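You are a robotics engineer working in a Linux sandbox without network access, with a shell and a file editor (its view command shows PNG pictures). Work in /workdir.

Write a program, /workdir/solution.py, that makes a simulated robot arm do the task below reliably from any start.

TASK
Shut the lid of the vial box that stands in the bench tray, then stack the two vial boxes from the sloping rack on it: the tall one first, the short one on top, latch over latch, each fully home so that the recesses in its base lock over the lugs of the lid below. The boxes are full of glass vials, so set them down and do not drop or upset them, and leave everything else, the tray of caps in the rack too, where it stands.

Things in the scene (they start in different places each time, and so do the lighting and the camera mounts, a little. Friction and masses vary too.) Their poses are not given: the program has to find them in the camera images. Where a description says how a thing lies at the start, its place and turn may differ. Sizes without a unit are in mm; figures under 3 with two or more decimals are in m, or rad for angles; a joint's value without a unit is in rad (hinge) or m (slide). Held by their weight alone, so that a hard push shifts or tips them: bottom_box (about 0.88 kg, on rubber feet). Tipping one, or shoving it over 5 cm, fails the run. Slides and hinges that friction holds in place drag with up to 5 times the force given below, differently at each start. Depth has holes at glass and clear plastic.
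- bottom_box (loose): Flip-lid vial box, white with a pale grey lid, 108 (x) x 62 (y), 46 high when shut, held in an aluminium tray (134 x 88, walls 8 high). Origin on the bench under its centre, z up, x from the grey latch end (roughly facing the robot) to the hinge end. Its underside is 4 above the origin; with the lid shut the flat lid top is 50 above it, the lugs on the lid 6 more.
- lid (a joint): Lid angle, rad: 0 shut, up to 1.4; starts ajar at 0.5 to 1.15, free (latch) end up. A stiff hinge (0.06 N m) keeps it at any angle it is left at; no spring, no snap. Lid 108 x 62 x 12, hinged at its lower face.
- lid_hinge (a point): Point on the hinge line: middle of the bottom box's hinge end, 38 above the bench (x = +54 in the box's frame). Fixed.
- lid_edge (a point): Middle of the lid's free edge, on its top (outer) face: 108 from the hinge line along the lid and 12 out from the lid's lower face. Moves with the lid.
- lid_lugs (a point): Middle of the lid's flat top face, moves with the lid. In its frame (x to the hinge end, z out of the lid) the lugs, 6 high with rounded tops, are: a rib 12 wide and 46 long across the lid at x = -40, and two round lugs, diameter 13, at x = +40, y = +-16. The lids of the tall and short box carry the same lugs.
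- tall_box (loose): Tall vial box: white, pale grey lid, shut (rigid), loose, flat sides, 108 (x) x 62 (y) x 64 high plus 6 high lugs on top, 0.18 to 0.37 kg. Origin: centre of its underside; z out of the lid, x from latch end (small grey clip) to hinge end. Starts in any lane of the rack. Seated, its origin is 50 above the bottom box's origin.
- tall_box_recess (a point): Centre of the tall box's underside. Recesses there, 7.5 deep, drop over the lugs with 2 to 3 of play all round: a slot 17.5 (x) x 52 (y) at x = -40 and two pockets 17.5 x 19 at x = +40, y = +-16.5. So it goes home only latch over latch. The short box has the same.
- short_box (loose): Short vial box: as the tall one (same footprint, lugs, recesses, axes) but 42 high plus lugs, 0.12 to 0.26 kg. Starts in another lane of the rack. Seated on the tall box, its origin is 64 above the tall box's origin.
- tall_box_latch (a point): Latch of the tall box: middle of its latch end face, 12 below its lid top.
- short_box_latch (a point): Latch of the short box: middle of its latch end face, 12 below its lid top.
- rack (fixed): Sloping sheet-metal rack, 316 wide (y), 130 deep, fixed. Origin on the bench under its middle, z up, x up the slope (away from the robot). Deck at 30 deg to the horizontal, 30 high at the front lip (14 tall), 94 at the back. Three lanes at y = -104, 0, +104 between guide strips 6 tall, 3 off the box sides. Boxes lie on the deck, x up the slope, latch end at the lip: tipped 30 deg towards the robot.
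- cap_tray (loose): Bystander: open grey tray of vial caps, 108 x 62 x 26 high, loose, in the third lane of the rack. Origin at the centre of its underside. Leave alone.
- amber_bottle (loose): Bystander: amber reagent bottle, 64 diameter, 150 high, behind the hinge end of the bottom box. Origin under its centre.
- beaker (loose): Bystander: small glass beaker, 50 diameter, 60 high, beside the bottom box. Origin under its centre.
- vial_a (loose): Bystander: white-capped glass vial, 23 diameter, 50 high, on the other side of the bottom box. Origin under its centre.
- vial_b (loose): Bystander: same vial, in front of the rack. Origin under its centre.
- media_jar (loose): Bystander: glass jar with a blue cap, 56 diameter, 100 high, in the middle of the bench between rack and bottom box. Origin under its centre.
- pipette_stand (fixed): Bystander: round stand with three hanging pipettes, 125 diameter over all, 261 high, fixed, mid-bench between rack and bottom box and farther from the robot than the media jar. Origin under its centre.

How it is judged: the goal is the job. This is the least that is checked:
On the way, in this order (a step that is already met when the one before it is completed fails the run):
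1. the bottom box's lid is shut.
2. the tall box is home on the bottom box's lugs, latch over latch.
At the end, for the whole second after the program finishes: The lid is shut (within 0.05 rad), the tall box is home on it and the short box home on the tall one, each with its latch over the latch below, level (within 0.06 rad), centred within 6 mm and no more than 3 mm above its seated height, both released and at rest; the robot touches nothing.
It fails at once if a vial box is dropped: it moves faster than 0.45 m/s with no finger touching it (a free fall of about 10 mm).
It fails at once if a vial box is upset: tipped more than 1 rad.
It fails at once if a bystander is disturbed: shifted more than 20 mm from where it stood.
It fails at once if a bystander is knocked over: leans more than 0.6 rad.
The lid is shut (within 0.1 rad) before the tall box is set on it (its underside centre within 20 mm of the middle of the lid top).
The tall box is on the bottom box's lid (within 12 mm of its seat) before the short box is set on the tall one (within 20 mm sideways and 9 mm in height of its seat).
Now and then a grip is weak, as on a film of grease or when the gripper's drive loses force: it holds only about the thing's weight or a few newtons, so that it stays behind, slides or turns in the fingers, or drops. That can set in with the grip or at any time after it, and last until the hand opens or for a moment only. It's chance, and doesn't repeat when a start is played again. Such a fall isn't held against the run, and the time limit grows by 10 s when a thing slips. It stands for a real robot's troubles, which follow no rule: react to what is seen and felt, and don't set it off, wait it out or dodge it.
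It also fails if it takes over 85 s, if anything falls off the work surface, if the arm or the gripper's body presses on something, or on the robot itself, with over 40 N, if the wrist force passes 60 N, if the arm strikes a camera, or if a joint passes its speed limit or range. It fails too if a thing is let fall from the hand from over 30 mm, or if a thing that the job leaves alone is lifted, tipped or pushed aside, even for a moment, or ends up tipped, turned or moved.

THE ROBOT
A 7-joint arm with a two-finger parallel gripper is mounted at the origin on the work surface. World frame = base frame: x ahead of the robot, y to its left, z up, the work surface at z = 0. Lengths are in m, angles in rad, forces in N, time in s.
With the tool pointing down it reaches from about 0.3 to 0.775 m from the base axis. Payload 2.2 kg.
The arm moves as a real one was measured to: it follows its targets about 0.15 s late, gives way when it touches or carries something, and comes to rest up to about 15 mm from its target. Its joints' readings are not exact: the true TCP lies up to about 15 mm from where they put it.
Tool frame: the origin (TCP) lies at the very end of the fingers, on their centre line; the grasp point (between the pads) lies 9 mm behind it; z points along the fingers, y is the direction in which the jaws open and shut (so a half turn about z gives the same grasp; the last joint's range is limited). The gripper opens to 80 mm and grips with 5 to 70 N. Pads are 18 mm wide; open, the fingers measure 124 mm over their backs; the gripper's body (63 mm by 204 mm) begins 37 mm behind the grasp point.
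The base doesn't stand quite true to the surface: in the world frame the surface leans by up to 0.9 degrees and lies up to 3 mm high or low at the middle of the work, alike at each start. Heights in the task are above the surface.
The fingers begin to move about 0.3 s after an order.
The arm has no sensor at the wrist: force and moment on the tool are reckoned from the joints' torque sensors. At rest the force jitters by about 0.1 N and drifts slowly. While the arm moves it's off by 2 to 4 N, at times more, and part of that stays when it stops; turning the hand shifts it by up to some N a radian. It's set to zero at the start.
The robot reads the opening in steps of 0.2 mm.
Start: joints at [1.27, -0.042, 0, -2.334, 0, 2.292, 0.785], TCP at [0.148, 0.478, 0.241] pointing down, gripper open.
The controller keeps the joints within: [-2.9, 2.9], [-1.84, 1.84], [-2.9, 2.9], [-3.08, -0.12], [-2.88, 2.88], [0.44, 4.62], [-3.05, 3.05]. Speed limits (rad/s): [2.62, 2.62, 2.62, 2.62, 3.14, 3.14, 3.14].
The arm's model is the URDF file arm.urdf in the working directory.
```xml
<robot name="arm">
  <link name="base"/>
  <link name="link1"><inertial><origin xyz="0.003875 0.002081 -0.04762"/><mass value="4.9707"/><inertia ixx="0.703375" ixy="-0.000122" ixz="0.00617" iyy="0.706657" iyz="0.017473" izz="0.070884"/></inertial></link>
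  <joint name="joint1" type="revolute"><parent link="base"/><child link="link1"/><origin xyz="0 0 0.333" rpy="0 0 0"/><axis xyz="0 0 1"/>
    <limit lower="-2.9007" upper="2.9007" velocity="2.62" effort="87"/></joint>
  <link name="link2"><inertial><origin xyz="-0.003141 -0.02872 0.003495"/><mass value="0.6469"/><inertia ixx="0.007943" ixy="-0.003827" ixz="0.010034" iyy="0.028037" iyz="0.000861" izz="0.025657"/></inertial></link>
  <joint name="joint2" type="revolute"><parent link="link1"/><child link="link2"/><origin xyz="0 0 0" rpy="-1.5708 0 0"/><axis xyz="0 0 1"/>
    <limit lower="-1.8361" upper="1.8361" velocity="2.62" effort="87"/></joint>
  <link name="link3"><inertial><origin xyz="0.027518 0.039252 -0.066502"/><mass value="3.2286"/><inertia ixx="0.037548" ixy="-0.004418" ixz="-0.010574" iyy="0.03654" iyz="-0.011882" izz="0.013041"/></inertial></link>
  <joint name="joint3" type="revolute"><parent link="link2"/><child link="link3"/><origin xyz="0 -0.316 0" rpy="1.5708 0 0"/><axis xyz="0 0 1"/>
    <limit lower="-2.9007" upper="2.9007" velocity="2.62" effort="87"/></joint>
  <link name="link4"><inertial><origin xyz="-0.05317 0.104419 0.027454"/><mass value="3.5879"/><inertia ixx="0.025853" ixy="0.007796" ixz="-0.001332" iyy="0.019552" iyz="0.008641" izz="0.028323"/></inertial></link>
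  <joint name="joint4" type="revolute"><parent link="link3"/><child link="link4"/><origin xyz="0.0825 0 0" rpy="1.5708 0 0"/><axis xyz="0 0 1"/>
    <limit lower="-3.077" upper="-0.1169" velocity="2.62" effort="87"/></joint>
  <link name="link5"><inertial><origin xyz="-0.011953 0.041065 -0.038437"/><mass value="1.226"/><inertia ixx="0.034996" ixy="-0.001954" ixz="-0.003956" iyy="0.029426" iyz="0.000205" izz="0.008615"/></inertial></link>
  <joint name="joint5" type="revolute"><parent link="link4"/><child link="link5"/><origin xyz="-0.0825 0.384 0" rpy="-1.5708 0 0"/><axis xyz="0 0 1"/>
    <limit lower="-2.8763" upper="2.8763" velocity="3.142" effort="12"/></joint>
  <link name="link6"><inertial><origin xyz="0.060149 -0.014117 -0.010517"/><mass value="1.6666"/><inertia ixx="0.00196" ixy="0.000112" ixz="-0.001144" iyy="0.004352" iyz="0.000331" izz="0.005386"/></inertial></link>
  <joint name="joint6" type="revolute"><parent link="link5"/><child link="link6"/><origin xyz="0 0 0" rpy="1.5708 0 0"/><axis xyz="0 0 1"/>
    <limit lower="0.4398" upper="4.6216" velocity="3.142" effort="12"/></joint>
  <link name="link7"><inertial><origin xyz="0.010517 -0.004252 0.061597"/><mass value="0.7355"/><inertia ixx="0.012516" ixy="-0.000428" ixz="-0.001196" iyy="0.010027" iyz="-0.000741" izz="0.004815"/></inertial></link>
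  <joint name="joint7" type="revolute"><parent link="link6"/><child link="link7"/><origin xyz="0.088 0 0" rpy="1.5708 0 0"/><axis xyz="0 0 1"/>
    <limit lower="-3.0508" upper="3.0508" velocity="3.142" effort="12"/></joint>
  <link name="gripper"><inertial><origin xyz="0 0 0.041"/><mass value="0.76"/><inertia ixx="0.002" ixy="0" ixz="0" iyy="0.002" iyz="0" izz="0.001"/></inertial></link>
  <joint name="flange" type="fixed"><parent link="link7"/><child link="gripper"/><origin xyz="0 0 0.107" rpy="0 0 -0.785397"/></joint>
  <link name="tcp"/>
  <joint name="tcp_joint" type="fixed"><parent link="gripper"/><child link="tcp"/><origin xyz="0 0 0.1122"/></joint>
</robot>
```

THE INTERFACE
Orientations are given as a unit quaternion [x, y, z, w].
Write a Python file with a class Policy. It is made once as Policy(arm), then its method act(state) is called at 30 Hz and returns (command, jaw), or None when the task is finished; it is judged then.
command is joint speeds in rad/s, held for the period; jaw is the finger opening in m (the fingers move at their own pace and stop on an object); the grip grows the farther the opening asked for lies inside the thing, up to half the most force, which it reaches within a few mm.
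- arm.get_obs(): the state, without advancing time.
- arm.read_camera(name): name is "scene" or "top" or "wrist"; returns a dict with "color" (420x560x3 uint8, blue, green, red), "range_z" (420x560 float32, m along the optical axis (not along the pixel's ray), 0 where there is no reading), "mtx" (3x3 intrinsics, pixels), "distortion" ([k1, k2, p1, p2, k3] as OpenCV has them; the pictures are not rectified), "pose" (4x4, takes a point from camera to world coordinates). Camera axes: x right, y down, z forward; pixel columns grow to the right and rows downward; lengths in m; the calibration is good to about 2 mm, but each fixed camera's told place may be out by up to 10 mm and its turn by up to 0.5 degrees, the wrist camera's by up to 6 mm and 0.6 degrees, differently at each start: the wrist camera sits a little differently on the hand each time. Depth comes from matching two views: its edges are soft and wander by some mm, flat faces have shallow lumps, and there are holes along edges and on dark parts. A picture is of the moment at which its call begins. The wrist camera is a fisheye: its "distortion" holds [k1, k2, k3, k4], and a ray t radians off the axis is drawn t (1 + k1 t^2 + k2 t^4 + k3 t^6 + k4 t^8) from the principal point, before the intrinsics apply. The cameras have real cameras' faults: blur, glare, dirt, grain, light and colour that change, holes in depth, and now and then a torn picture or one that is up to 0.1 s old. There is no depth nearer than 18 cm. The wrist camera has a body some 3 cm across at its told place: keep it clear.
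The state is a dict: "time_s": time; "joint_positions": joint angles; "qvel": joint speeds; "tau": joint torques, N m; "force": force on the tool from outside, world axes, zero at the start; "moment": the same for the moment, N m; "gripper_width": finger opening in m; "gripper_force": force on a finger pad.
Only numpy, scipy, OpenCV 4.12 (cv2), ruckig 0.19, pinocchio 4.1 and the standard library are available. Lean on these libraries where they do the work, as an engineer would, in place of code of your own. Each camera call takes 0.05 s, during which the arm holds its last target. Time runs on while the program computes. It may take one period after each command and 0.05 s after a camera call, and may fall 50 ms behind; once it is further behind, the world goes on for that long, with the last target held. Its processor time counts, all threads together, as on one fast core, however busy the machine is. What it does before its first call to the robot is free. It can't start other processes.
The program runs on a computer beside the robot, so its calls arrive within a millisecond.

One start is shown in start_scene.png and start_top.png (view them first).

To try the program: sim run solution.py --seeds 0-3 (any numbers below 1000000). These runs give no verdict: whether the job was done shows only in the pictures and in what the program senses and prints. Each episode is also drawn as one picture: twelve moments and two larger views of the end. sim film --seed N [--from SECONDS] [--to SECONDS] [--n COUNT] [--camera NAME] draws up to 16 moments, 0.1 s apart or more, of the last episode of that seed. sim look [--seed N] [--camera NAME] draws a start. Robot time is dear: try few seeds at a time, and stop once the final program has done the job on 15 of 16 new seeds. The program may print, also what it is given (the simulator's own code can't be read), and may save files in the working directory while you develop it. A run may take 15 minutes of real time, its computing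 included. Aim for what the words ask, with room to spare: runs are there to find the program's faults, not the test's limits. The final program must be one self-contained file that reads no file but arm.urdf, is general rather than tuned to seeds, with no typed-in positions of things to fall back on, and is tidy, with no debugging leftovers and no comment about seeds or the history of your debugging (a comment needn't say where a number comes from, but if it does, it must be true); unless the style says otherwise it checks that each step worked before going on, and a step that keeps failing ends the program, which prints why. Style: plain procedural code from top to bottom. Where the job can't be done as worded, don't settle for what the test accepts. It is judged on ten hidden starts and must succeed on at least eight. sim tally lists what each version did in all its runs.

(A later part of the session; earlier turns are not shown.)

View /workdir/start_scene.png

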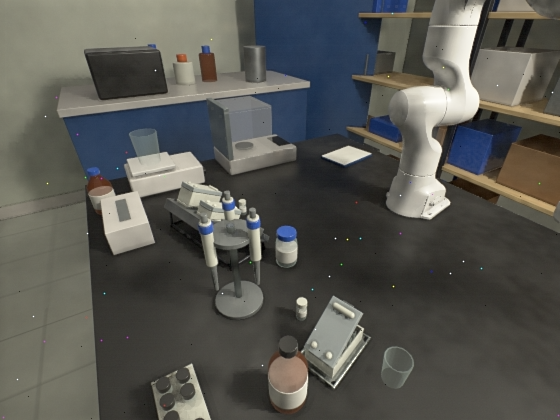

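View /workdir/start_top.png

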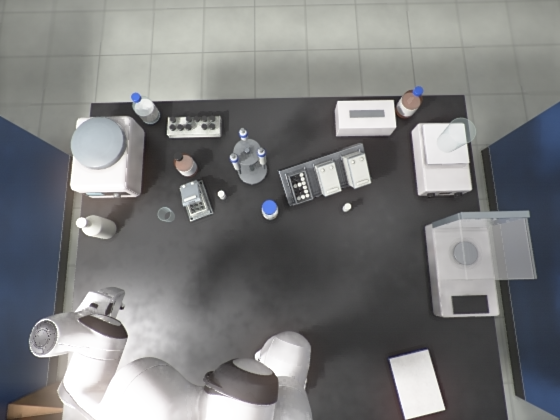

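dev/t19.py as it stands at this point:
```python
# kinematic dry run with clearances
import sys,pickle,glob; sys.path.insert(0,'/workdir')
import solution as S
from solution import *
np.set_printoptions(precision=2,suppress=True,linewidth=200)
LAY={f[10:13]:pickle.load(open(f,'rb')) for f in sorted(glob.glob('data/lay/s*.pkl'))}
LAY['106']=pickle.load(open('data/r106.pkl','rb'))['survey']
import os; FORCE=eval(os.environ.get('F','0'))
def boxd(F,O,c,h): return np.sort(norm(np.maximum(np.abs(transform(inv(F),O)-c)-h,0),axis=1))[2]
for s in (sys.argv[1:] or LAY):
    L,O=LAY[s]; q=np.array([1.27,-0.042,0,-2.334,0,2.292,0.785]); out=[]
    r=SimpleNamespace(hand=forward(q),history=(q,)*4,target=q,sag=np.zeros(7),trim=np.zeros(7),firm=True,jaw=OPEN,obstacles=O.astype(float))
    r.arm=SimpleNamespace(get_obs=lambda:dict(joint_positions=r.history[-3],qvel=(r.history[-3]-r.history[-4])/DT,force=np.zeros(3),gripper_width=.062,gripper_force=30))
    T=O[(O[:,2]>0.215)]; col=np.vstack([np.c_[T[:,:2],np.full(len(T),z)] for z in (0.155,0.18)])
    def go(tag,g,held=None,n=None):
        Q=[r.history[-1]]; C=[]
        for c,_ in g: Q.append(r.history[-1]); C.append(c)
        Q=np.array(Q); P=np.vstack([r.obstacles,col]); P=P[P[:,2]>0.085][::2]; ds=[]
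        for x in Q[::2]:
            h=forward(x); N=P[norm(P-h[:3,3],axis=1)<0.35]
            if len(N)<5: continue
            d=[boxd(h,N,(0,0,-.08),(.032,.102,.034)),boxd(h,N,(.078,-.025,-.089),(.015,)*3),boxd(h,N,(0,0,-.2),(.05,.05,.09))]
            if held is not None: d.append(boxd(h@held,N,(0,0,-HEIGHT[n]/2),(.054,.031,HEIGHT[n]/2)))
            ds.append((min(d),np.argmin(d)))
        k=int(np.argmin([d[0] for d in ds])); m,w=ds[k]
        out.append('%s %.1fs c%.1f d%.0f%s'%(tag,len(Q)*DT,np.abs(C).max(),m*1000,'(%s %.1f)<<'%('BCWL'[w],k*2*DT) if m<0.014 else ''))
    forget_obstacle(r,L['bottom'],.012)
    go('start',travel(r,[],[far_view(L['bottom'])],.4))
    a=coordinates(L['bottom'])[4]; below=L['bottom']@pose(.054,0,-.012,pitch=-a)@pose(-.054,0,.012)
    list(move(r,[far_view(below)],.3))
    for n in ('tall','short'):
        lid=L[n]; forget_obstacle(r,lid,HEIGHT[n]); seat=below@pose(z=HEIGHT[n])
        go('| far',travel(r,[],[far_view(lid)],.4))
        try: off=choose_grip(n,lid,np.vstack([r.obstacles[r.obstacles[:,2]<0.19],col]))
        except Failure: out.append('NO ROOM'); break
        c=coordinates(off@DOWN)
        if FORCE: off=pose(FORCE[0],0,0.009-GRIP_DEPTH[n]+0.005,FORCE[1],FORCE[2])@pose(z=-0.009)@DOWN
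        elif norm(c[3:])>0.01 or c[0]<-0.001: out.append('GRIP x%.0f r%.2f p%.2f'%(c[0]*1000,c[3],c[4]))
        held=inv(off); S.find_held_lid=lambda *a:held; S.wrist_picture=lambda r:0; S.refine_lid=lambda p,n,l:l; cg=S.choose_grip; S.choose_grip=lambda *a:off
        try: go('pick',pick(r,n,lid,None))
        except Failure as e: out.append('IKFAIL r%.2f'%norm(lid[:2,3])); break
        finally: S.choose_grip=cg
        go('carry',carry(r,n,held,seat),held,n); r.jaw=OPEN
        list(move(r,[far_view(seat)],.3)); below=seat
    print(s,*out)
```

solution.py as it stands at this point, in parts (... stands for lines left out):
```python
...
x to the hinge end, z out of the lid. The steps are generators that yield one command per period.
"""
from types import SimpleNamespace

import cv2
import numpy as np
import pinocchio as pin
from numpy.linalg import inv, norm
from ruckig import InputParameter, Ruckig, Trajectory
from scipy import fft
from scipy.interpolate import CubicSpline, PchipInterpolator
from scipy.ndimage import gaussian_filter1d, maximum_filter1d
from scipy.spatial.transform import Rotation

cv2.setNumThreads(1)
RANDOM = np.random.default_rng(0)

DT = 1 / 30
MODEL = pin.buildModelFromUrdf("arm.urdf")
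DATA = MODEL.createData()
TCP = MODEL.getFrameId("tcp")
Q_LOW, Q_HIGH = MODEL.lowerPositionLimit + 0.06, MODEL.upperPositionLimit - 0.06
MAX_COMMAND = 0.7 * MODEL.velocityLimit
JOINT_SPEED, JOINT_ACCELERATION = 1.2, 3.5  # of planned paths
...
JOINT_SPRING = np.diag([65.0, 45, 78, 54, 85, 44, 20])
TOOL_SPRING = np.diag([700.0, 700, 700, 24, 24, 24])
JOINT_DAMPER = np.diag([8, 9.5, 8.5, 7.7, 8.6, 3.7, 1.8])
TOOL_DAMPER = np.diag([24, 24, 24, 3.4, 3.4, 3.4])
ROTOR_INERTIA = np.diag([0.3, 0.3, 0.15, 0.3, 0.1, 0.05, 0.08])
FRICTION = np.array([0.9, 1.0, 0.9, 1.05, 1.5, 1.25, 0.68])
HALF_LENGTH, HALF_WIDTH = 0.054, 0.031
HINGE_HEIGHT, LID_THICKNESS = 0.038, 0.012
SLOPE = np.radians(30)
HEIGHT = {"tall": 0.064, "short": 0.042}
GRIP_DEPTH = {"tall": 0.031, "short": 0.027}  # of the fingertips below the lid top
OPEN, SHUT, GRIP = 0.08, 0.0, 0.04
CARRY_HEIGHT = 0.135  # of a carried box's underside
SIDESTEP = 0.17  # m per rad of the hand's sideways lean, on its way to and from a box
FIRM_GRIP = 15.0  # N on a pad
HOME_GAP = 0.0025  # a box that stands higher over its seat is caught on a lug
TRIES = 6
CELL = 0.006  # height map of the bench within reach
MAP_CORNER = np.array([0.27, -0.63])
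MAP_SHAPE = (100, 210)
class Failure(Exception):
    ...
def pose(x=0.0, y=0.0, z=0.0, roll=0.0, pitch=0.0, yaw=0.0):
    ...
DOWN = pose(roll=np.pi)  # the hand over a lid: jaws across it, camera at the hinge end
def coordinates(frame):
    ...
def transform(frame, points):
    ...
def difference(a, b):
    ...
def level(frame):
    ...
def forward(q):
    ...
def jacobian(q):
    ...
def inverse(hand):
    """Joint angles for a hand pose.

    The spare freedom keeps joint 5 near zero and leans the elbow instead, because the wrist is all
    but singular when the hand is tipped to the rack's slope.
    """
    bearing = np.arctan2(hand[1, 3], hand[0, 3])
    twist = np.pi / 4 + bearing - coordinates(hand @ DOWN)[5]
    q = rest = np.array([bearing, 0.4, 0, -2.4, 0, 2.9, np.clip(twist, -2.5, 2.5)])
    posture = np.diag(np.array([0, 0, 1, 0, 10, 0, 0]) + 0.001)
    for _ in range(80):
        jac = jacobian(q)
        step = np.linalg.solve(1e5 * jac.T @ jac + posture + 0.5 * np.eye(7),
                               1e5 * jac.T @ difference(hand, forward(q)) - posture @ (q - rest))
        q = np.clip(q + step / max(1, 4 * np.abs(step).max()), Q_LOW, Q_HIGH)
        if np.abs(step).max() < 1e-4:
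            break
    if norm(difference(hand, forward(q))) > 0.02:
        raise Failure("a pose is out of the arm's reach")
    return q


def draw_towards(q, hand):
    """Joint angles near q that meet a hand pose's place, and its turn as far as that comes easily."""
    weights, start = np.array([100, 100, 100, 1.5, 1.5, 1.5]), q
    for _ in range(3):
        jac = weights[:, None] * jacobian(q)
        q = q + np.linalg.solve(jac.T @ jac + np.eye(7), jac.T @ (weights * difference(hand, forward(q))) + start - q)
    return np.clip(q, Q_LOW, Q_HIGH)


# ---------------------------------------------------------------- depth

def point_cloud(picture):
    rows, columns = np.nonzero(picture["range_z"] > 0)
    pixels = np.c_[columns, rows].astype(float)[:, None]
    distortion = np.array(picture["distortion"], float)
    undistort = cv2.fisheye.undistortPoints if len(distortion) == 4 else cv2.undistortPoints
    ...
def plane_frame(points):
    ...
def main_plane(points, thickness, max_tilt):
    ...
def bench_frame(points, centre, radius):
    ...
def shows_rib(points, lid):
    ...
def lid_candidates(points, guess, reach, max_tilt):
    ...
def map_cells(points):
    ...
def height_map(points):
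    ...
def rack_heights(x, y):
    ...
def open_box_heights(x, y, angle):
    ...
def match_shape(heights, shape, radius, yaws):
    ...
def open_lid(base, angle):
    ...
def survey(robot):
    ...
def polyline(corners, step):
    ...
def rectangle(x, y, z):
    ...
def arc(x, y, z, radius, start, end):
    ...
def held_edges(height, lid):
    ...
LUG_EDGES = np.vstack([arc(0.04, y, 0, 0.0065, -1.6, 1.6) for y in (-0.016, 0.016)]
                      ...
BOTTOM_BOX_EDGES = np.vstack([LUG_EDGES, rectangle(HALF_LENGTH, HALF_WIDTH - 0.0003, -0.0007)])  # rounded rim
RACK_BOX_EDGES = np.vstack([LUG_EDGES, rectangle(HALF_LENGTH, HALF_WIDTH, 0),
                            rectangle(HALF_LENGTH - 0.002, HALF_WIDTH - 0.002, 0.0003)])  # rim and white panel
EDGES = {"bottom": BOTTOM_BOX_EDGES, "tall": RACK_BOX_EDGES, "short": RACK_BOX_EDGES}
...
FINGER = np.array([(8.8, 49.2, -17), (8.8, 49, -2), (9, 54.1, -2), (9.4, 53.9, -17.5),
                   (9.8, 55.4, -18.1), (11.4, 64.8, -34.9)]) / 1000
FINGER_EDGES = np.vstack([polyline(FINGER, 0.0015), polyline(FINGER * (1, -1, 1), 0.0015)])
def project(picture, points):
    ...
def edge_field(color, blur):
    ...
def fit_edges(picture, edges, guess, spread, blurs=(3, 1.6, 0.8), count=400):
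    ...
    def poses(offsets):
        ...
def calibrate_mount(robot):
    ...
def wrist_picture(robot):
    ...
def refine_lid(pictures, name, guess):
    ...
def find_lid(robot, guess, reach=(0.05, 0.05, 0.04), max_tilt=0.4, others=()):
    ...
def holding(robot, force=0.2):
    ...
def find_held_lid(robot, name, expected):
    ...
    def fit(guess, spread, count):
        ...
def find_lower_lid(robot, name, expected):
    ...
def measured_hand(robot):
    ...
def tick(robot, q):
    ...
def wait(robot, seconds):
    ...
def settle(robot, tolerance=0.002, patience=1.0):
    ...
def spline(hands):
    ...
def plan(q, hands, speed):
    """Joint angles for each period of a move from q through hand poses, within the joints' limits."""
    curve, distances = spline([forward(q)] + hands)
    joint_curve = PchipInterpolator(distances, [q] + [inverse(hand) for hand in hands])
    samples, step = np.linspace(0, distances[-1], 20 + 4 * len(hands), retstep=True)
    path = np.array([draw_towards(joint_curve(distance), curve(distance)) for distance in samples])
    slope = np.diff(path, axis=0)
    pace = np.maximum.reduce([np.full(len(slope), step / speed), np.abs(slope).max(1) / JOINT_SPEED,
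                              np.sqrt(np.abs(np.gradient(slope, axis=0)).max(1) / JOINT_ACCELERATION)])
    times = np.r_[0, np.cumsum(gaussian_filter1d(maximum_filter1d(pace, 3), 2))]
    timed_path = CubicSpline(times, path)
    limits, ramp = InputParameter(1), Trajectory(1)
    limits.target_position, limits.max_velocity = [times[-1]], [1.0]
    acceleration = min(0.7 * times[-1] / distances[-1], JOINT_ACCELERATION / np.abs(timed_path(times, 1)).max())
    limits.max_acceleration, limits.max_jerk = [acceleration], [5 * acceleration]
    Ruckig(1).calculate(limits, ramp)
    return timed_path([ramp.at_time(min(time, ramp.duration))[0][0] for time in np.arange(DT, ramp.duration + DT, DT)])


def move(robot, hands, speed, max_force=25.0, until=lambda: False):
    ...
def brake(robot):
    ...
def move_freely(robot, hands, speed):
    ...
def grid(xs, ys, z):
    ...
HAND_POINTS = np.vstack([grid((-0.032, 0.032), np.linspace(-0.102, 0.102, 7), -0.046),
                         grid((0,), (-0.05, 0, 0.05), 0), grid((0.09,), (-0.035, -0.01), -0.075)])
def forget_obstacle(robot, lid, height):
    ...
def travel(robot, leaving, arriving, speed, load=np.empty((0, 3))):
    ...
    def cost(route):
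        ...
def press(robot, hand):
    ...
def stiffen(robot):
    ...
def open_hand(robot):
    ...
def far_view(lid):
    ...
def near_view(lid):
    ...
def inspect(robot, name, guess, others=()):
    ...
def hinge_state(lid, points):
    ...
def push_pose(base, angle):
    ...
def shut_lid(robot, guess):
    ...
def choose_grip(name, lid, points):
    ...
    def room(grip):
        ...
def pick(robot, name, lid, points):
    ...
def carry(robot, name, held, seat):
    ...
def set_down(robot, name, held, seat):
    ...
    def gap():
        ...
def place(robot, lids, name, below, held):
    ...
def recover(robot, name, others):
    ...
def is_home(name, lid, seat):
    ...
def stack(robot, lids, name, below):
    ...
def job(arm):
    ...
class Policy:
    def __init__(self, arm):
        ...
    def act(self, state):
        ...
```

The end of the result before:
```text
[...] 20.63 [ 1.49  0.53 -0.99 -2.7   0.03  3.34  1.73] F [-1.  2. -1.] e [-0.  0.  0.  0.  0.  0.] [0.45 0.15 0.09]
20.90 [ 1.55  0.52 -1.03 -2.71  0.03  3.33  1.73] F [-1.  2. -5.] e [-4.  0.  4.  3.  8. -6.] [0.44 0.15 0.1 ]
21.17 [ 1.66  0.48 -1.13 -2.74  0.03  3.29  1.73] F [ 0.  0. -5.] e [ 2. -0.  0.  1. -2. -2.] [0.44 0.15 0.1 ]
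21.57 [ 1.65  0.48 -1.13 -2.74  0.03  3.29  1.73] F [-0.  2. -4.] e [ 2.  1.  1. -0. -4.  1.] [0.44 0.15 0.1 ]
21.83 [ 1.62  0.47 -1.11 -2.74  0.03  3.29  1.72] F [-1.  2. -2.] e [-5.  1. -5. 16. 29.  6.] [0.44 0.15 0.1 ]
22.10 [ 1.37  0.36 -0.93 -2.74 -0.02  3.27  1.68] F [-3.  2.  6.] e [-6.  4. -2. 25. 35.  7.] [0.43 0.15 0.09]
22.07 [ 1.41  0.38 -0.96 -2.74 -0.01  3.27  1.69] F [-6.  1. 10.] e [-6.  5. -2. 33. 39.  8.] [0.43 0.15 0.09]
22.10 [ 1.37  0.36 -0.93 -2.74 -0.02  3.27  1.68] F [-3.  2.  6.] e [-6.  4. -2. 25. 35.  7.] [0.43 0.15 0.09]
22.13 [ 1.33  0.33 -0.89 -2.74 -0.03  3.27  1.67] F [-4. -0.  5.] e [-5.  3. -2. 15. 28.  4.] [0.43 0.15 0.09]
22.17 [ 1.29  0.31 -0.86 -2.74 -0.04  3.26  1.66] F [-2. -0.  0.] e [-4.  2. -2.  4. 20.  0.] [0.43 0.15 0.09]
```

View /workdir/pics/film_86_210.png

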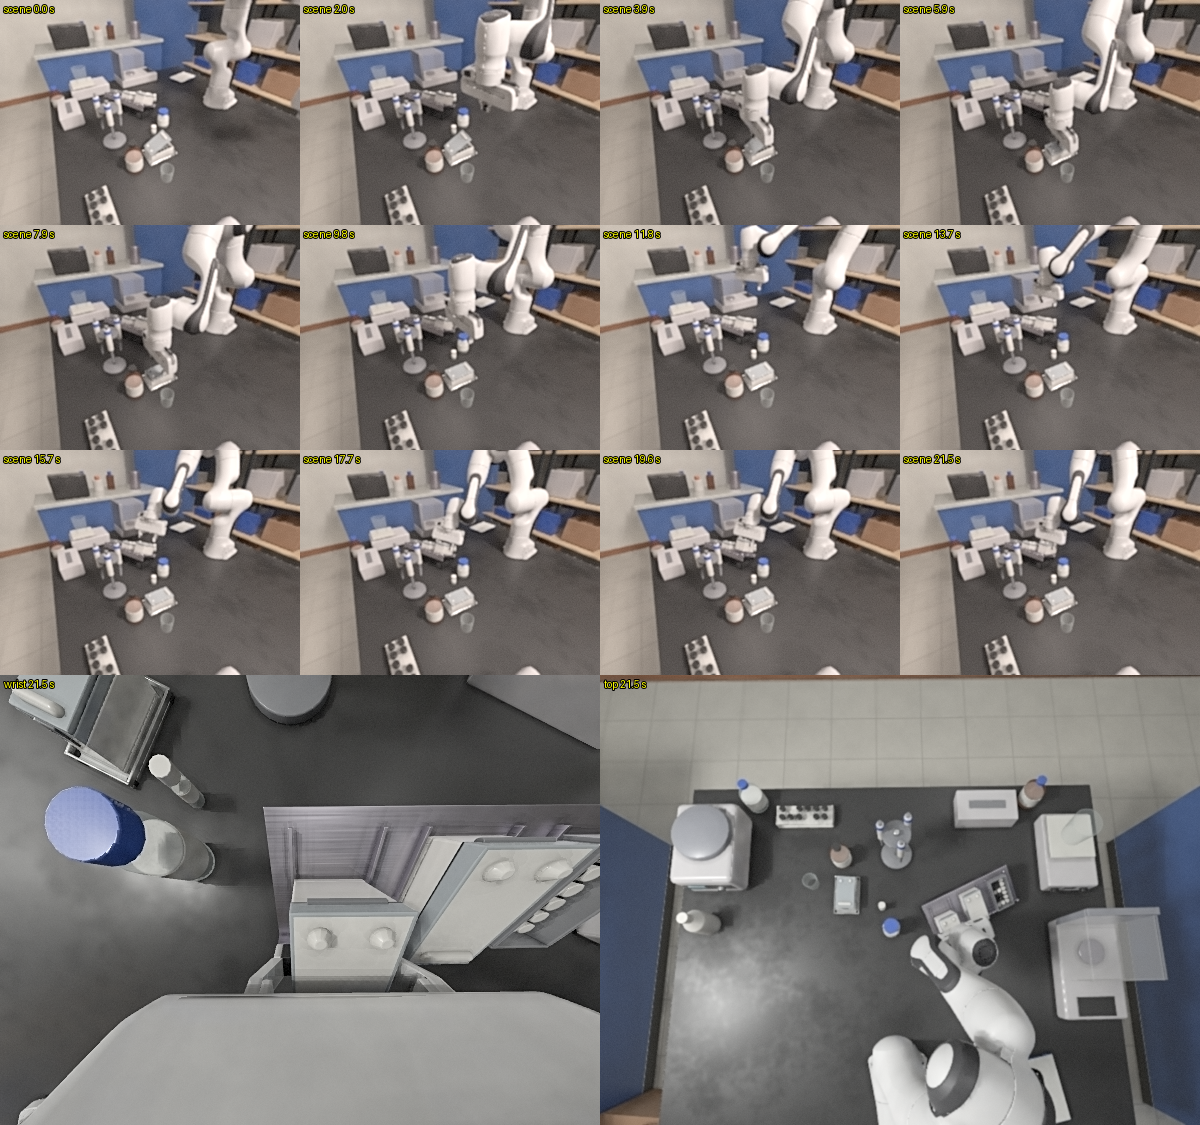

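```bash
cd /workdir && cp solution.py dev/sol_v3.py && python3 - <<'E'
s=open('solution.py').read()
def rep(a,b):
    global s
    assert s.count(a)==1,a
    s=s.replace(a,b)
def cut(a,b,new):
    global s
    i=s.index(a); j=s.index(b); s=s[:i]+new+s[j:]
cut("def draw_towards(","# ---------------------------------------------------------------- depth",'''def joint_path(start, hands):
    """Smooth joint angles from start along a row of hand poses.

    On the way they meet each pose's place, but its turn only as far as that comes easily: near the base
    the elbow has to swing round a singularity of the shoulder. Solved as a whole, by Gauss-Newton steps.
    """
    count = len(hands)
    path = np.linspace(start, inverse(hands[-1]), count)
    slope, bend = (np.diff(np.eye(count), order, axis=0) * count ** order for order in (1, 2))
    stiffness = np.kron(0.01 * slope.T @ slope + 0.0002 * bend.T @ bend, np.eye(7))[7:-7]
    for share in np.minimum(0.05 * 2.0 ** np.arange(25), 1):
        weights = share * np.array([300, 300, 300, 4, 4, 4])
        jacs = [weights[:, None] * jacobian(q) for q in path[1:-1]]
        errors = np.array([difference(hand, forward(q)) for hand, q in zip(hands[1:-1], path[1:-1])])
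        pull = np.einsum("nij,ni->nj", jacs, weights * errors).ravel() - stiffness @ path.ravel()
        step = solve(block_diag(*[jac.T @ jac + 0.2 * np.eye(7) for jac in jacs]) + stiffness[:, 7:-7], pull)
        path[1:-1] = np.clip(path[1:-1] + step.reshape(-1, 7) / max(1, 4 * np.abs(step).max()), Q_LOW, Q_HIGH)
        if np.abs(errors[:, :3]).max() < 0.001 and np.abs(step).max() < 0.005:
            break
    if np.abs(errors[:, :3]).max() > 0.008:
        raise Failure("the arm cannot follow a path")
    return path


''')
rep('''    joint_curve = PchipInterpolator(distances, [q] + [inverse(hand) for hand in hands])
''','')
rep('''    path = np.array([draw_towards(joint_curve(distance), curve(distance)) for distance in samples])
''','''    path = joint_path(q, [curve(distance) for distance in samples])
''')
rep("from numpy.linalg import inv, norm\n","from numpy.linalg import inv, norm, solve\n")
rep("from scipy.ndimage","from scipy.linalg import block_diag\nfrom scipy.ndimage")
rep('''        step = np.linalg.solve(1e5 * jac.T @ jac + posture + 0.5 * np.eye(7),
                               1e5''','''        step = solve(1e5 * jac.T @ jac + posture + 0.5 * np.eye(7),
                     1e5''')
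open('solution.py','w').write(s)
t=open('dev/t19.py').read()
t=t.replace("import solution as S\nfrom solution import *","import os,time,importlib\nS=importlib.import_module(os.environ.get('M','solution')); globals().update({k:v for k,v in vars(S).items() if not k.startswith('__')})")
t=t.replace("def boxd","""STAT=[]; _plan=S.plan
def plan2(q,hands,speed):
    t=time.process_time(); Q=_plan(q,hands,speed); t=time.process_time()-t
    c,d=S.spline([forward(q)]+hands); C=np.array([c(x) for x in np.linspace(0,d[-1],500)]); ep=er=0
    for x in Q[::2]:
        h=forward(x); dd=norm(C[:,:3,3]-h[:3,3],axis=1); k=dd.argmin(); ep=max(ep,dd[k]); er=max(er,norm(difference(h,C[k])[3:]))
    STAT.append((ep,er,np.abs(np.diff(np.vstack([q,q,Q,Q[-1]]),2,axis=0)).max()/DT**2,t)); return Q
S.plan=plan2
def boxd""")
t=t.replace("        Q=[r.history[-1]]; C=[]\n","        Q=[r.history[-1]]; C=[]; STAT.clear()\n")
t=t.replace("k*2*DT) if m<0.014 else ''))","k*2*DT) if m<0.014 else '')+' e%.0f/%.2f a%.0f t%.0f'%tuple(np.max(STAT,0)*(1000,1,1,1000)))")
t=t.replace("        go('carry',carry(r,n,held,seat),held,n); r.jaw=OPEN","        try: go('carry',carry(r,n,held,seat),held,n); r.jaw=OPEN\n        except Failure as e: out.append('FAIL '+str(e)); break")
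open('dev/t19.py','w').write(t)
E
export OMP_NUM_THREADS=1; (python3 dev/t19.py > /tmp/d0.txt & M=dev.sol_v3 python3 dev/t19.py > /tmp/d1.txt & wait); sed 's/start.*| far\(.*\)| far/\1 |/' /tmp/d0.txt; echo; grep -E "^(204|210|214|219|220|221|224|225|200|201)" /tmp/d1.txt | sed 's/start.*| far\(.*\)| far/\1 |/'
```

```text
200  2.3s c0.9 d37 e1/0.01 a2 t19 pick 4.3s c1.3 d32 e0/0.00 a4 t17 carry 3.6s c1.2 d32 e1/0.16 a3 t51  | 2.0s c1.0 d71 e0/0.00 a2 t16 pick 4.5s c1.3 d48 e0/0.01 a4 t21 carry 3.2s c1.1 d39 e1/0.13 a3 t42
201  1.9s c1.1 d122 e0/0.00 a2 t15 pick 4.9s c1.3 d31 e0/0.03 a4 t22 carry 3.2s c1.8 d31 e1/0.10 a5 t26  | 1.6s c1.2 d176 e0/0.00 a2 t14 pick 5.0s c1.8 d59 e0/0.08 a4 t23 carry 2.8s c1.4 d44 e1/0.08 a4 t25
202  2.1s c0.9 d77 e1/0.00 a2 t15 pick 4.6s c1.7 d34 e0/0.02 a4 t19 carry 3.6s c1.4 d32 e1/0.13 a5 t25  | 1.9s c0.9 d78 e0/0.00 a2 t14 pick 4.5s c1.3 d46 e0/0.00 a3 t9 carry 3.2s c1.3 d38 e1/0.11 a3 t25
203  1.8s c0.9 d36 e0/0.00 a2 t15 pick 4.6s c1.3 d40 e0/0.03 a4 t20 carry 3.2s c1.6 d32 e1/0.13 a4 t37  | 2.3s c0.9 d60 e1/0.01 a2 t14 pick 4.3s c1.3 d48 e0/0.00 a4 t15 carry 3.7s c1.4 d39 e1/0.18 a3 t45
204  2.7s c0.9 d71 e1/0.01 a2 t20 pick 4.4s c1.3 d29 e0/0.00 a4 t18 carry 4.1s c1.1 d39 e1/0.17 a3 t49  | 2.2s c1.0 d96 e1/0.01 a2 t16 pick 5.3s c1.5 d41 e0/0.06 a4 t29 carry 3.5s c1.3 d38 e1/0.10 a4 t37
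205  2.5s c0.8 d41 e1/0.01 a2 t19 pick 4.4s c1.3 d63 e0/0.00 a4 t17 carry 3.9s c1.6 d32 e1/0.17 a5 t42  | 2.0s c0.8 d52 e0/0.00 a1 t19 pick 4.5s c1.2 d23 e0/0.02 a3 t10 carry 3.4s c1.3 d23 e1/0.15 a3 t40
206  2.2s c0.9 d43 e1/0.01 a2 t16 pick 4.5s c1.3 d61 e0/0.01 a4 t19 carry 3.6s c1.3 d33 e1/0.15 a3 t46  | 2.7s c0.9 d51 e1/0.01 a2 t19 pick 4.3s c1.3 d38 e0/0.00 a4 t19 carry 4.1s c1.2 d38 e1/0.20 a3 t51
207  2.7s c0.9 d54 e1/0.01 a2 t20 pick 4.5s c1.4 d33 e0/0.02 a4 t26 carry 4.2s c1.3 d34 e1/0.18 a4 t33  | 2.5s c0.9 d78 e1/0.01 a2 t15 pick 4.6s c1.3 d51 e0/0.02 a4 t21 carry 3.8s c1.3 d39 e1/0.15 a3 t32
208  2.1s c1.2 d126 e0/0.00 a2 t18 pick 5.1s c1.7 d33 e0/0.08 a3 t31 carry 3.5s c1.4 d31 e1/0.12 a4 t31  | 2.3s c1.2 d169 e1/0.01 a2 t18 pick 4.6s c1.4 d44 e0/0.02 a4 t25 carry 3.6s c1.2 d38 e1/0.13 a3 t40
209  1.9s c1.1 d37 e0/0.01 a3 t26 pick 4.6s c1.3 d35 e0/0.02 a4 t20 carry 3.3s c1.4 d32 e1/0.13 a4 t35  | 2.1s c0.8 d48 e1/0.00 a1 t16 pick 4.5s c1.3 d95 e0/0.01 a4 t19 carry 3.5s c1.3 d40 e1/0.15 a3 t45
210  2.0s c1.2 d115 e0/0.00 a2 t18 pick 5.9s c1.3 d33 e0/0.18 a3 t29 carry 3.7s c1.6 d31 e1/0.21 a5 t65  | 2.1s c1.2 d103 e0/0.00 a2 t16 pick 4.7s c1.3 d42 e0/0.01 a4 t19 carry 3.1s c1.2 d36 e1/0.10 a3 t29
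211  2.5s c1.1 d64 e1/0.01 a2 t23 pick 4.3s c1.3 d33 e0/0.00 a4 t17 carry 3.9s c1.0 d36 e1/0.18 a3 t47  | 2.1s c1.2 d50 e0/0.01 a3 t26 pick 4.4s c1.3 d51 e0/0.01 a4 t19 carry 3.6s c1.2 d41 e1/0.15 a3 t51
212  1.9s c1.0 d108 e0/0.00 a2 t18 pick 4.5s c1.3 d32 e0/0.01 a4 t20 carry 3.1s c1.1 d37 e1/0.12 a3 t51  | 1.7s c1.1 d136 e0/0.00 a2 t19 pick 4.7s c1.4 d78 e0/0.02 a4 t25 carry 2.7s c1.2 d44 e1/0.08 a4 t31
213  2.2s c0.9 d79 e1/0.00 a2 t18 pick 4.5s c1.3 d30 e0/0.01 a3 t21 carry 3.6s c1.4 d31 e1/0.14 a5 t29  | 1.9s c0.9 d82 e0/0.00 a2 t10 pick 4.5s c1.3 d70 e0/0.01 a4 t16 carry 3.2s c1.3 d38 e1/0.12 a3 t32
214  1.5s c0.8 d88 e0/0.00 a2 t16 pick 5.3s c1.3 d33 e0/0.12 a4 t28 carry 2.6s c1.6 d31 e1/0.08 a4 t34  | 1.7s c0.8 d102 e0/0.00 a2 t18 pick 4.8s c1.4 d48 e0/0.08 a4 t22 carry 2.9s c1.3 d41 e1/0.07 a4 t28
215  2.4s c1.2 d92 e1/0.01 a2 t13 pick 4.4s c1.3 d33 e0/0.00 a4 t14 carry 3.8s c1.0 d32 e1/0.17 a4 t44  | 2.1s c1.2 d99 e0/0.00 a2 t17 pick 4.5s c1.4 d46 e0/0.01 a4 t19 carry 3.3s c1.2 d40 e1/0.13 a3 t31
216  2.3s c0.9 d126 e1/0.01 a2 t16 pick 4.4s c1.3 d33 e0/0.01 a4 t18 carry 3.7s c1.6 d32 e1/0.14 a6 t31  | 2.1s c0.9 d152 e0/0.00 a2 t15 pick 4.5s c1.3 d52 e0/0.01 a4 t21 carry 3.4s c1.3 d42 e1/0.12 a3 t23
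217  2.0s c1.0 d55 e0/0.00 a2 t14 pick 4.6s c1.3 d64 e0/0.02 a4 t23 carry 3.3s c1.6 d31 e1/0.12 a4 t43  | 2.5s c0.9 d70 e1/0.01 a2 t18 GRIP x-10 r-0.00 p-0.00 pick 4.3s c1.3 d10(B 3.5)<< e0/0.00 a4 t18 carry 3.8s c1.2 d19 e1/0.17 a3 t132
218  1.6s c0.8 d41 e0/0.00 a1 t19 pick 4.5s c1.3 d10(B 3.7)<< e0/0.00 a4 t17 carry 3.0s c1.4 d14(B 0.3)<< e1/0.10 a4 t40  | 1.9s c0.8 d76 e0/0.00 a1 t18 pick 4.5s c1.3 d48 e0/0.00 a4 t13 carry 3.1s c1.3 d39 e1/0.11 a3 t27
219  2.3s c1.2 d48 e0/0.01 a3 t21 pick 4.8s c1.3 d29 e0/0.01 a4 t19 carry 3.6s c1.4 d34 e1/0.12 a3 t50  | 2.1s c1.2 d60 e0/0.00 a3 t16 pick 5.6s c1.5 d74 e0/0.09 a3 t26 carry 3.5s c1.5 d43 e1/0.10 a4 t126
220  2.3s c1.1 d89 e1/0.00 a2 t16 pick 4.7s c1.3 d33 e0/0.01 a4 t21 carry 3.5s c1.3 d35 e1/0.12 a3 t47  | 2.0s c1.2 d115 e0/0.00 a2 t17 pick 5.4s c1.3 d48 e0/0.06 a3 t24 carry 3.4s c1.4 d38 e1/0.08 a4 t42
221 start 3.1s c1.0 d100 e1/0.01 a2 t24 | far 2.1s c1.1 d97 e0/0.01 a2 t16 IKFAIL r0.45
222  2.2s c1.2 d41 e1/0.01 a2 t22 pick 4.6s c1.3 d28 e0/0.01 a4 t20 carry 3.4s c1.4 d34 e1/0.13 a3 t46  | 2.4s c1.3 d70 e1/0.01 a2 t15 pick 4.2s c1.3 d87 e0/0.00 a4 t16 carry 3.7s c1.2 d57 e1/0.16 a3 t44
223  2.1s c1.2 d95 e1/0.01 a3 t26 pick 4.8s c1.3 d31 e0/0.02 a4 t23 carry 3.2s c1.5 d34 e1/0.10 a3 t49  | 1.7s c0.8 d74 e0/0.00 a2 t16 pick 5.1s c1.7 d44 e0/0.07 a3 t25 carry 2.8s c1.3 d37 e1/0.07 a3 t32
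224  1.3s c0.9 d129 e0/0.00 a2 t15 pick 5.4s c1.3 d64 e0/0.13 a3 t28 carry 2.5s c1.6 d39 e0/0.08 a4 t31  | 1.8s c0.9 d134 e0/0.00 a2 t16 pick 4.9s c1.4 d45 e0/0.09 a4 t26 carry 2.9s c1.4 d38 e1/0.09 a4 t31
225  2.2s c1.2 d97 e0/0.00 a3 t16 pick 5.7s c1.3 d22 e0/0.12 a4 t28 carry 3.7s c1.4 d32 e1/0.15 a4 t40  | 2.5s c1.2 d101 e1/0.01 a2 t15 pick 4.3s c1.3 d43 e0/0.00 a4 t21 carry 3.7s c1.2 d39 e1/0.15 a3 t33
226  2.0s c0.8 d33 e0/0.00 a2 t15 pick 4.5s c1.2 d34 e0/0.02 a3 t8 carry 3.4s c1.4 d41 e1/0.14 a3 t32  | 1.9s c1.3 d46 e0/0.01 a4 t24 pick 4.4s c1.2 d48 e0/0.02 a3 t8 carry 3.2s c1.4 d32 e1/0.13 a3 t40
227  2.5s c0.8 d107 e1/0.01 a1 t16 pick 4.5s c1.3 d34 e0/0.00 a4 t11 carry 3.9s c1.6 d32 e1/0.15 a5 t30  | 2.2s c0.8 d88 e1/0.00 a1 t12 pick 4.5s c1.2 d21 e0/0.02 a3 t8 carry 3.5s c1.3 d20 e1/0.15 a3 t36
228  1.6s c0.9 d52 e0/0.00 a2 t18 pick 4.7s c1.2 d32 e0/0.02 a4 t18 carry 3.0s c1.4 d35 e1/0.07 a3 t35  | 2.1s c1.0 d76 e0/0.00 a2 t15 pick 5.0s c1.3 d49 e0/0.06 a4 t25 carry 3.4s c1.3 d39 e1/0.12 a3 t23
229  1.9s c1.2 d114 e0/0.00 a2 t15 pick 5.0s c1.4 d10(B 4.2)<< e0/0.03 a4 t23 carry 3.0s c1.7 d27 e1/0.08 a6 t27  | 2.0s c1.2 d87 e0/0.00 a2 t13 pick 4.4s c1.3 d38 e0/0.00 a4 t15 carry 3.1s c1.2 d37 e1/0.10 a3 t30
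230  2.6s c0.9 d83 e1/0.01 a2 t17 pick 4.5s c1.3 d30 e0/0.01 a4 t25 carry 4.0s c1.2 d29 e1/0.16 a4 t110  | 2.3s c1.0 d140 e1/0.01 a2 t16 pick 4.8s c1.3 d47 e0/0.03 a4 t24 carry 3.6s c1.2 d39 e1/0.14 a3 t34
231  2.5s c1.0 d39 e1/0.01 a2 t17 pick 4.4s c1.3 d62 e0/0.00 a4 t16 carry 4.0s c1.3 d29 e1/0.19 a3 t48  | 2.0s c1.0 d52 e0/0.00 a2 t16 pick 4.5s c1.3 d42 e0/0.01 a4 t19 carry 3.4s c1.3 d35 e1/0.15 a3 t45
232  2.7s c0.9 d107 e1/0.01 a2 t20 pick 4.9s c1.3 d60 e0/0.04 a4 t27 carry 4.2s c1.2 d30 e1/0.16 a4 t36  | 2.1s c0.9 d133 e1/0.01 a2 t14 pick 4.7s c1.4 d34 e0/0.07 a4 t21 carry 3.5s c1.3 d34 e1/0.13 a4 t28
233  2.3s c1.2 d39 e1/0.01 a3 t23 pick 4.6s c1.7 d34 e0/0.03 a4 t22 carry 3.7s c1.3 d30 e1/0.16 a3 t34  | 1.9s c0.8 d46 e0/0.00 a2 t12 GRIP x-30 r-0.00 p-0.00 pick 4.6s c1.2 d19 e0/0.00 a3 t8 carry 3.5s c1.3 d19 e1/0.11 a3 t29
234  2.2s c1.0 d50 e1/0.01 a3 t25 pick 4.5s c1.3 d33 e0/0.01 a4 t17 carry 3.4s c1.5 d30 e1/0.13 a4 t42  | 1.9s c1.0 d62 e0/0.00 a2 t16 pick 4.9s c1.3 d49 e0/0.02 a4 t23 carry 3.0s c1.2 d38 e1/0.11 a3 t43
235  2.1s c0.9 d80 e0/0.00 a2 t14 pick 4.6s c1.3 d31 e0/0.01 a4 t19 carry 3.4s c1.3 d30 e1/0.11 a3 t29  | 2.3s c0.8 d78 e1/0.01 a2 t17 pick 4.5s c1.3 d10(B 3.6)<< e0/0.01 a4 t18 carry 3.6s c1.3 d19 e1/0.14 a3 t32
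236  1.8s c1.1 d75 e0/0.00 a2 t16 pick 4.5s c1.3 d34 e0/0.01 a4 t19 carry 2.9s c1.4 d32 e1/0.11 a3 t45  | 1.6s c1.2 d102 e0/0.00 a2 t16 pick 4.8s c1.3 d26 e0/0.02 a4 t24 carry 2.5s c1.2 d34 e1/0.06 a4 t25
237  2.7s c1.1 d34 e1/0.01 a2 t22 pick 4.2s c1.3 d31 e0/0.00 a4 t17 carry 4.2s c1.3 d30 e1/0.20 a3 t36  | 2.4s c0.9 d43 e1/0.01 a2 t13 pick 4.4s c1.3 d46 e0/0.01 a3 t16 carry 3.7s c1.1 d35 e1/0.18 a3 t46
238  1.8s c0.8 d128 e0/0.00 a1 t19 pick 4.6s c1.4 d36 e0/0.03 a4 t15 carry 3.1s c1.8 d31 e1/0.09 a6 t26  | 2.0s c0.9 d148 e0/0.00 a2 t15 pick 4.6s c1.5 d44 e0/0.03 a4 t16 carry 3.3s c1.3 d35 e1/0.10 a3 t19
239  2.5s c1.0 d105 e1/0.01 a2 t16 pick 4.7s c1.4 d62 e0/0.03 a4 t17 carry 3.9s c1.7 d28 e1/0.15 a5 t23  | 2.0s c0.9 d116 e0/0.00 a2 t16 pick 4.6s c1.3 d41 e0/0.04 a4 t20 carry 3.3s c1.3 d37 e1/0.11 a3 t18
106  1.8s c0.8 d47 e0/0.00 a1 t14 pick 4.5s c1.2 d34 e0/0.02 a3 t7 carry 3.2s c1.3 d32 e1/0.12 a3 t32  | 1.6s c0.8 d49 e0/0.00 a1 t12 GRIP x0 r0.24 p-0.00 pick 5.3s c1.3 d10(B 5.1)<< e0/0.01 a4 t12 carry 3.0s c1.3 d10(B 0.0)<< e1/0.10 a3 t21

200  2.3s c0.9 d29 e1/0.09 a2 t11 pick 4.3s c1.3 d32 e0/0.04 a4 t10 carry 4.1s c1.8 d32 e1/0.03 a8 t19  | 2.0s c1.0 d68 e0/0.06 a2 t20 pick 4.4s c1.3 d48 e0/0.07 a4 t12 carry 3.8s c1.5 d39 e1/0.02 a7 t12
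201  1.9s c1.1 d122 e0/0.05 a2 t6 pick 4.7s c1.4 d31 e0/0.13 a5 t8 carry 4.2s c1.8 d30 e1/0.08 a6 t10  | 1.6s c1.2 d174 e0/0.03 a2 t6 pick 4.7s c1.4 d59 e0/0.14 a4 t8 carry 3.8s c1.8 d44 e1/0.05 a6 t11
204  2.7s c0.8 d53 e1/0.16 a1 t7 pick 4.3s c1.3 d29 e0/0.04 a4 t11 carry 4.7s c1.7 d39 e1/0.03 a9 t18  | 2.2s c0.9 d96 e1/0.09 a2 t9 pick 5.2s c1.8 d42 e0/0.21 a6 t13 carry 5.5s c1.8 d37 e1/0.09 a4 t17
210  2.0s c1.2 d113 e0/0.05 a2 t9 pick 6.9s c2.2 d33 e25/0.38 a10 t12 carry 7.7s c1.8 d31 e26/0.33 a4 t20  | 2.1s c1.2 d97 e0/0.06 a2 t10 pick 4.6s c1.3 d42 e0/0.11 a4 t15 carry 4.3s c1.8 d36 e1/0.08 a6 t17
214  1.5s c0.9 d88 e0/0.02 a2 t11 pick 5.1s c1.3 d34 e0/0.19 a5 t16 carry 3.4s c1.6 d30 e1/0.11 a5 t16  | 1.7s c0.8 d101 e0/0.03 a2 t10 pick 4.8s c1.3 d48 e0/0.11 a4 t13 carry 3.2s c1.3 d41 e1/0.07 a6 t16
219  2.3s c1.3 d48 e0/0.00 a3 t6 pick 4.7s c1.3 d29 e0/0.11 a4 t12 carry 4.7s c1.6 d34 e1/0.03 a6 t15  | 2.1s c1.2 d58 e0/0.04 a3 t10 pick 6.2s c1.8 d74 e8/0.30 a9 t13 carry 5.6s c1.5 d43 e5/0.08 a5 t18
220  2.3s c1.1 d87 e1/0.09 a2 t10 pick 4.6s c1.3 d33 e0/0.10 a4 t14 carry 4.6s c1.7 d35 e1/0.02 a5 t22  | 2.0s c1.2 d112 e0/0.06 a2 t10 pick 5.5s c1.8 d48 e1/0.24 a9 t12 carry 5.5s c1.8 d38 e3/0.06 a5 t19
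221  2.1s c1.1 d97 e0/0.08 a2 t10 pick 6.9s c1.8 d31 e173/0.65 a9 t14 carry 7.4s c1.5 d32 e25/0.32 a4 t19  | 2.3s c1.0 d94 e1/0.10 a2 t9 pick 4.7s c1.4 d89 e0/0.14 a5 t13 carry 4.9s c1.8 d50 e1/0.14 a7 t18
224  1.3s c0.8 d129 e0/0.01 a2 t11 pick 5.2s c1.5 d64 e0/0.19 a4 t14 carry 3.5s c1.6 d39 e0/0.09 a6 t17  | 1.8s c0.9 d133 e0/0.04 a2 t10 pick 4.8s c1.3 d45 e0/0.13 a4 t13 carry 3.4s c1.3 d38 e1/0.07 a5 t17
225  2.2s c1.2 d97 e0/0.06 a3 t10 pick 6.1s c1.8 d22 e4/0.26 a11 t13 carry 4.7s c1.5 d32 e1/0.16 a6 t16  | 2.4s c1.2 d89 e1/0.11 a2 t9 pick 4.2s c1.3 d43 e0/0.04 a4 t11 carry 4.2s c1.8 d39 e1/0.14 a6 t18
```

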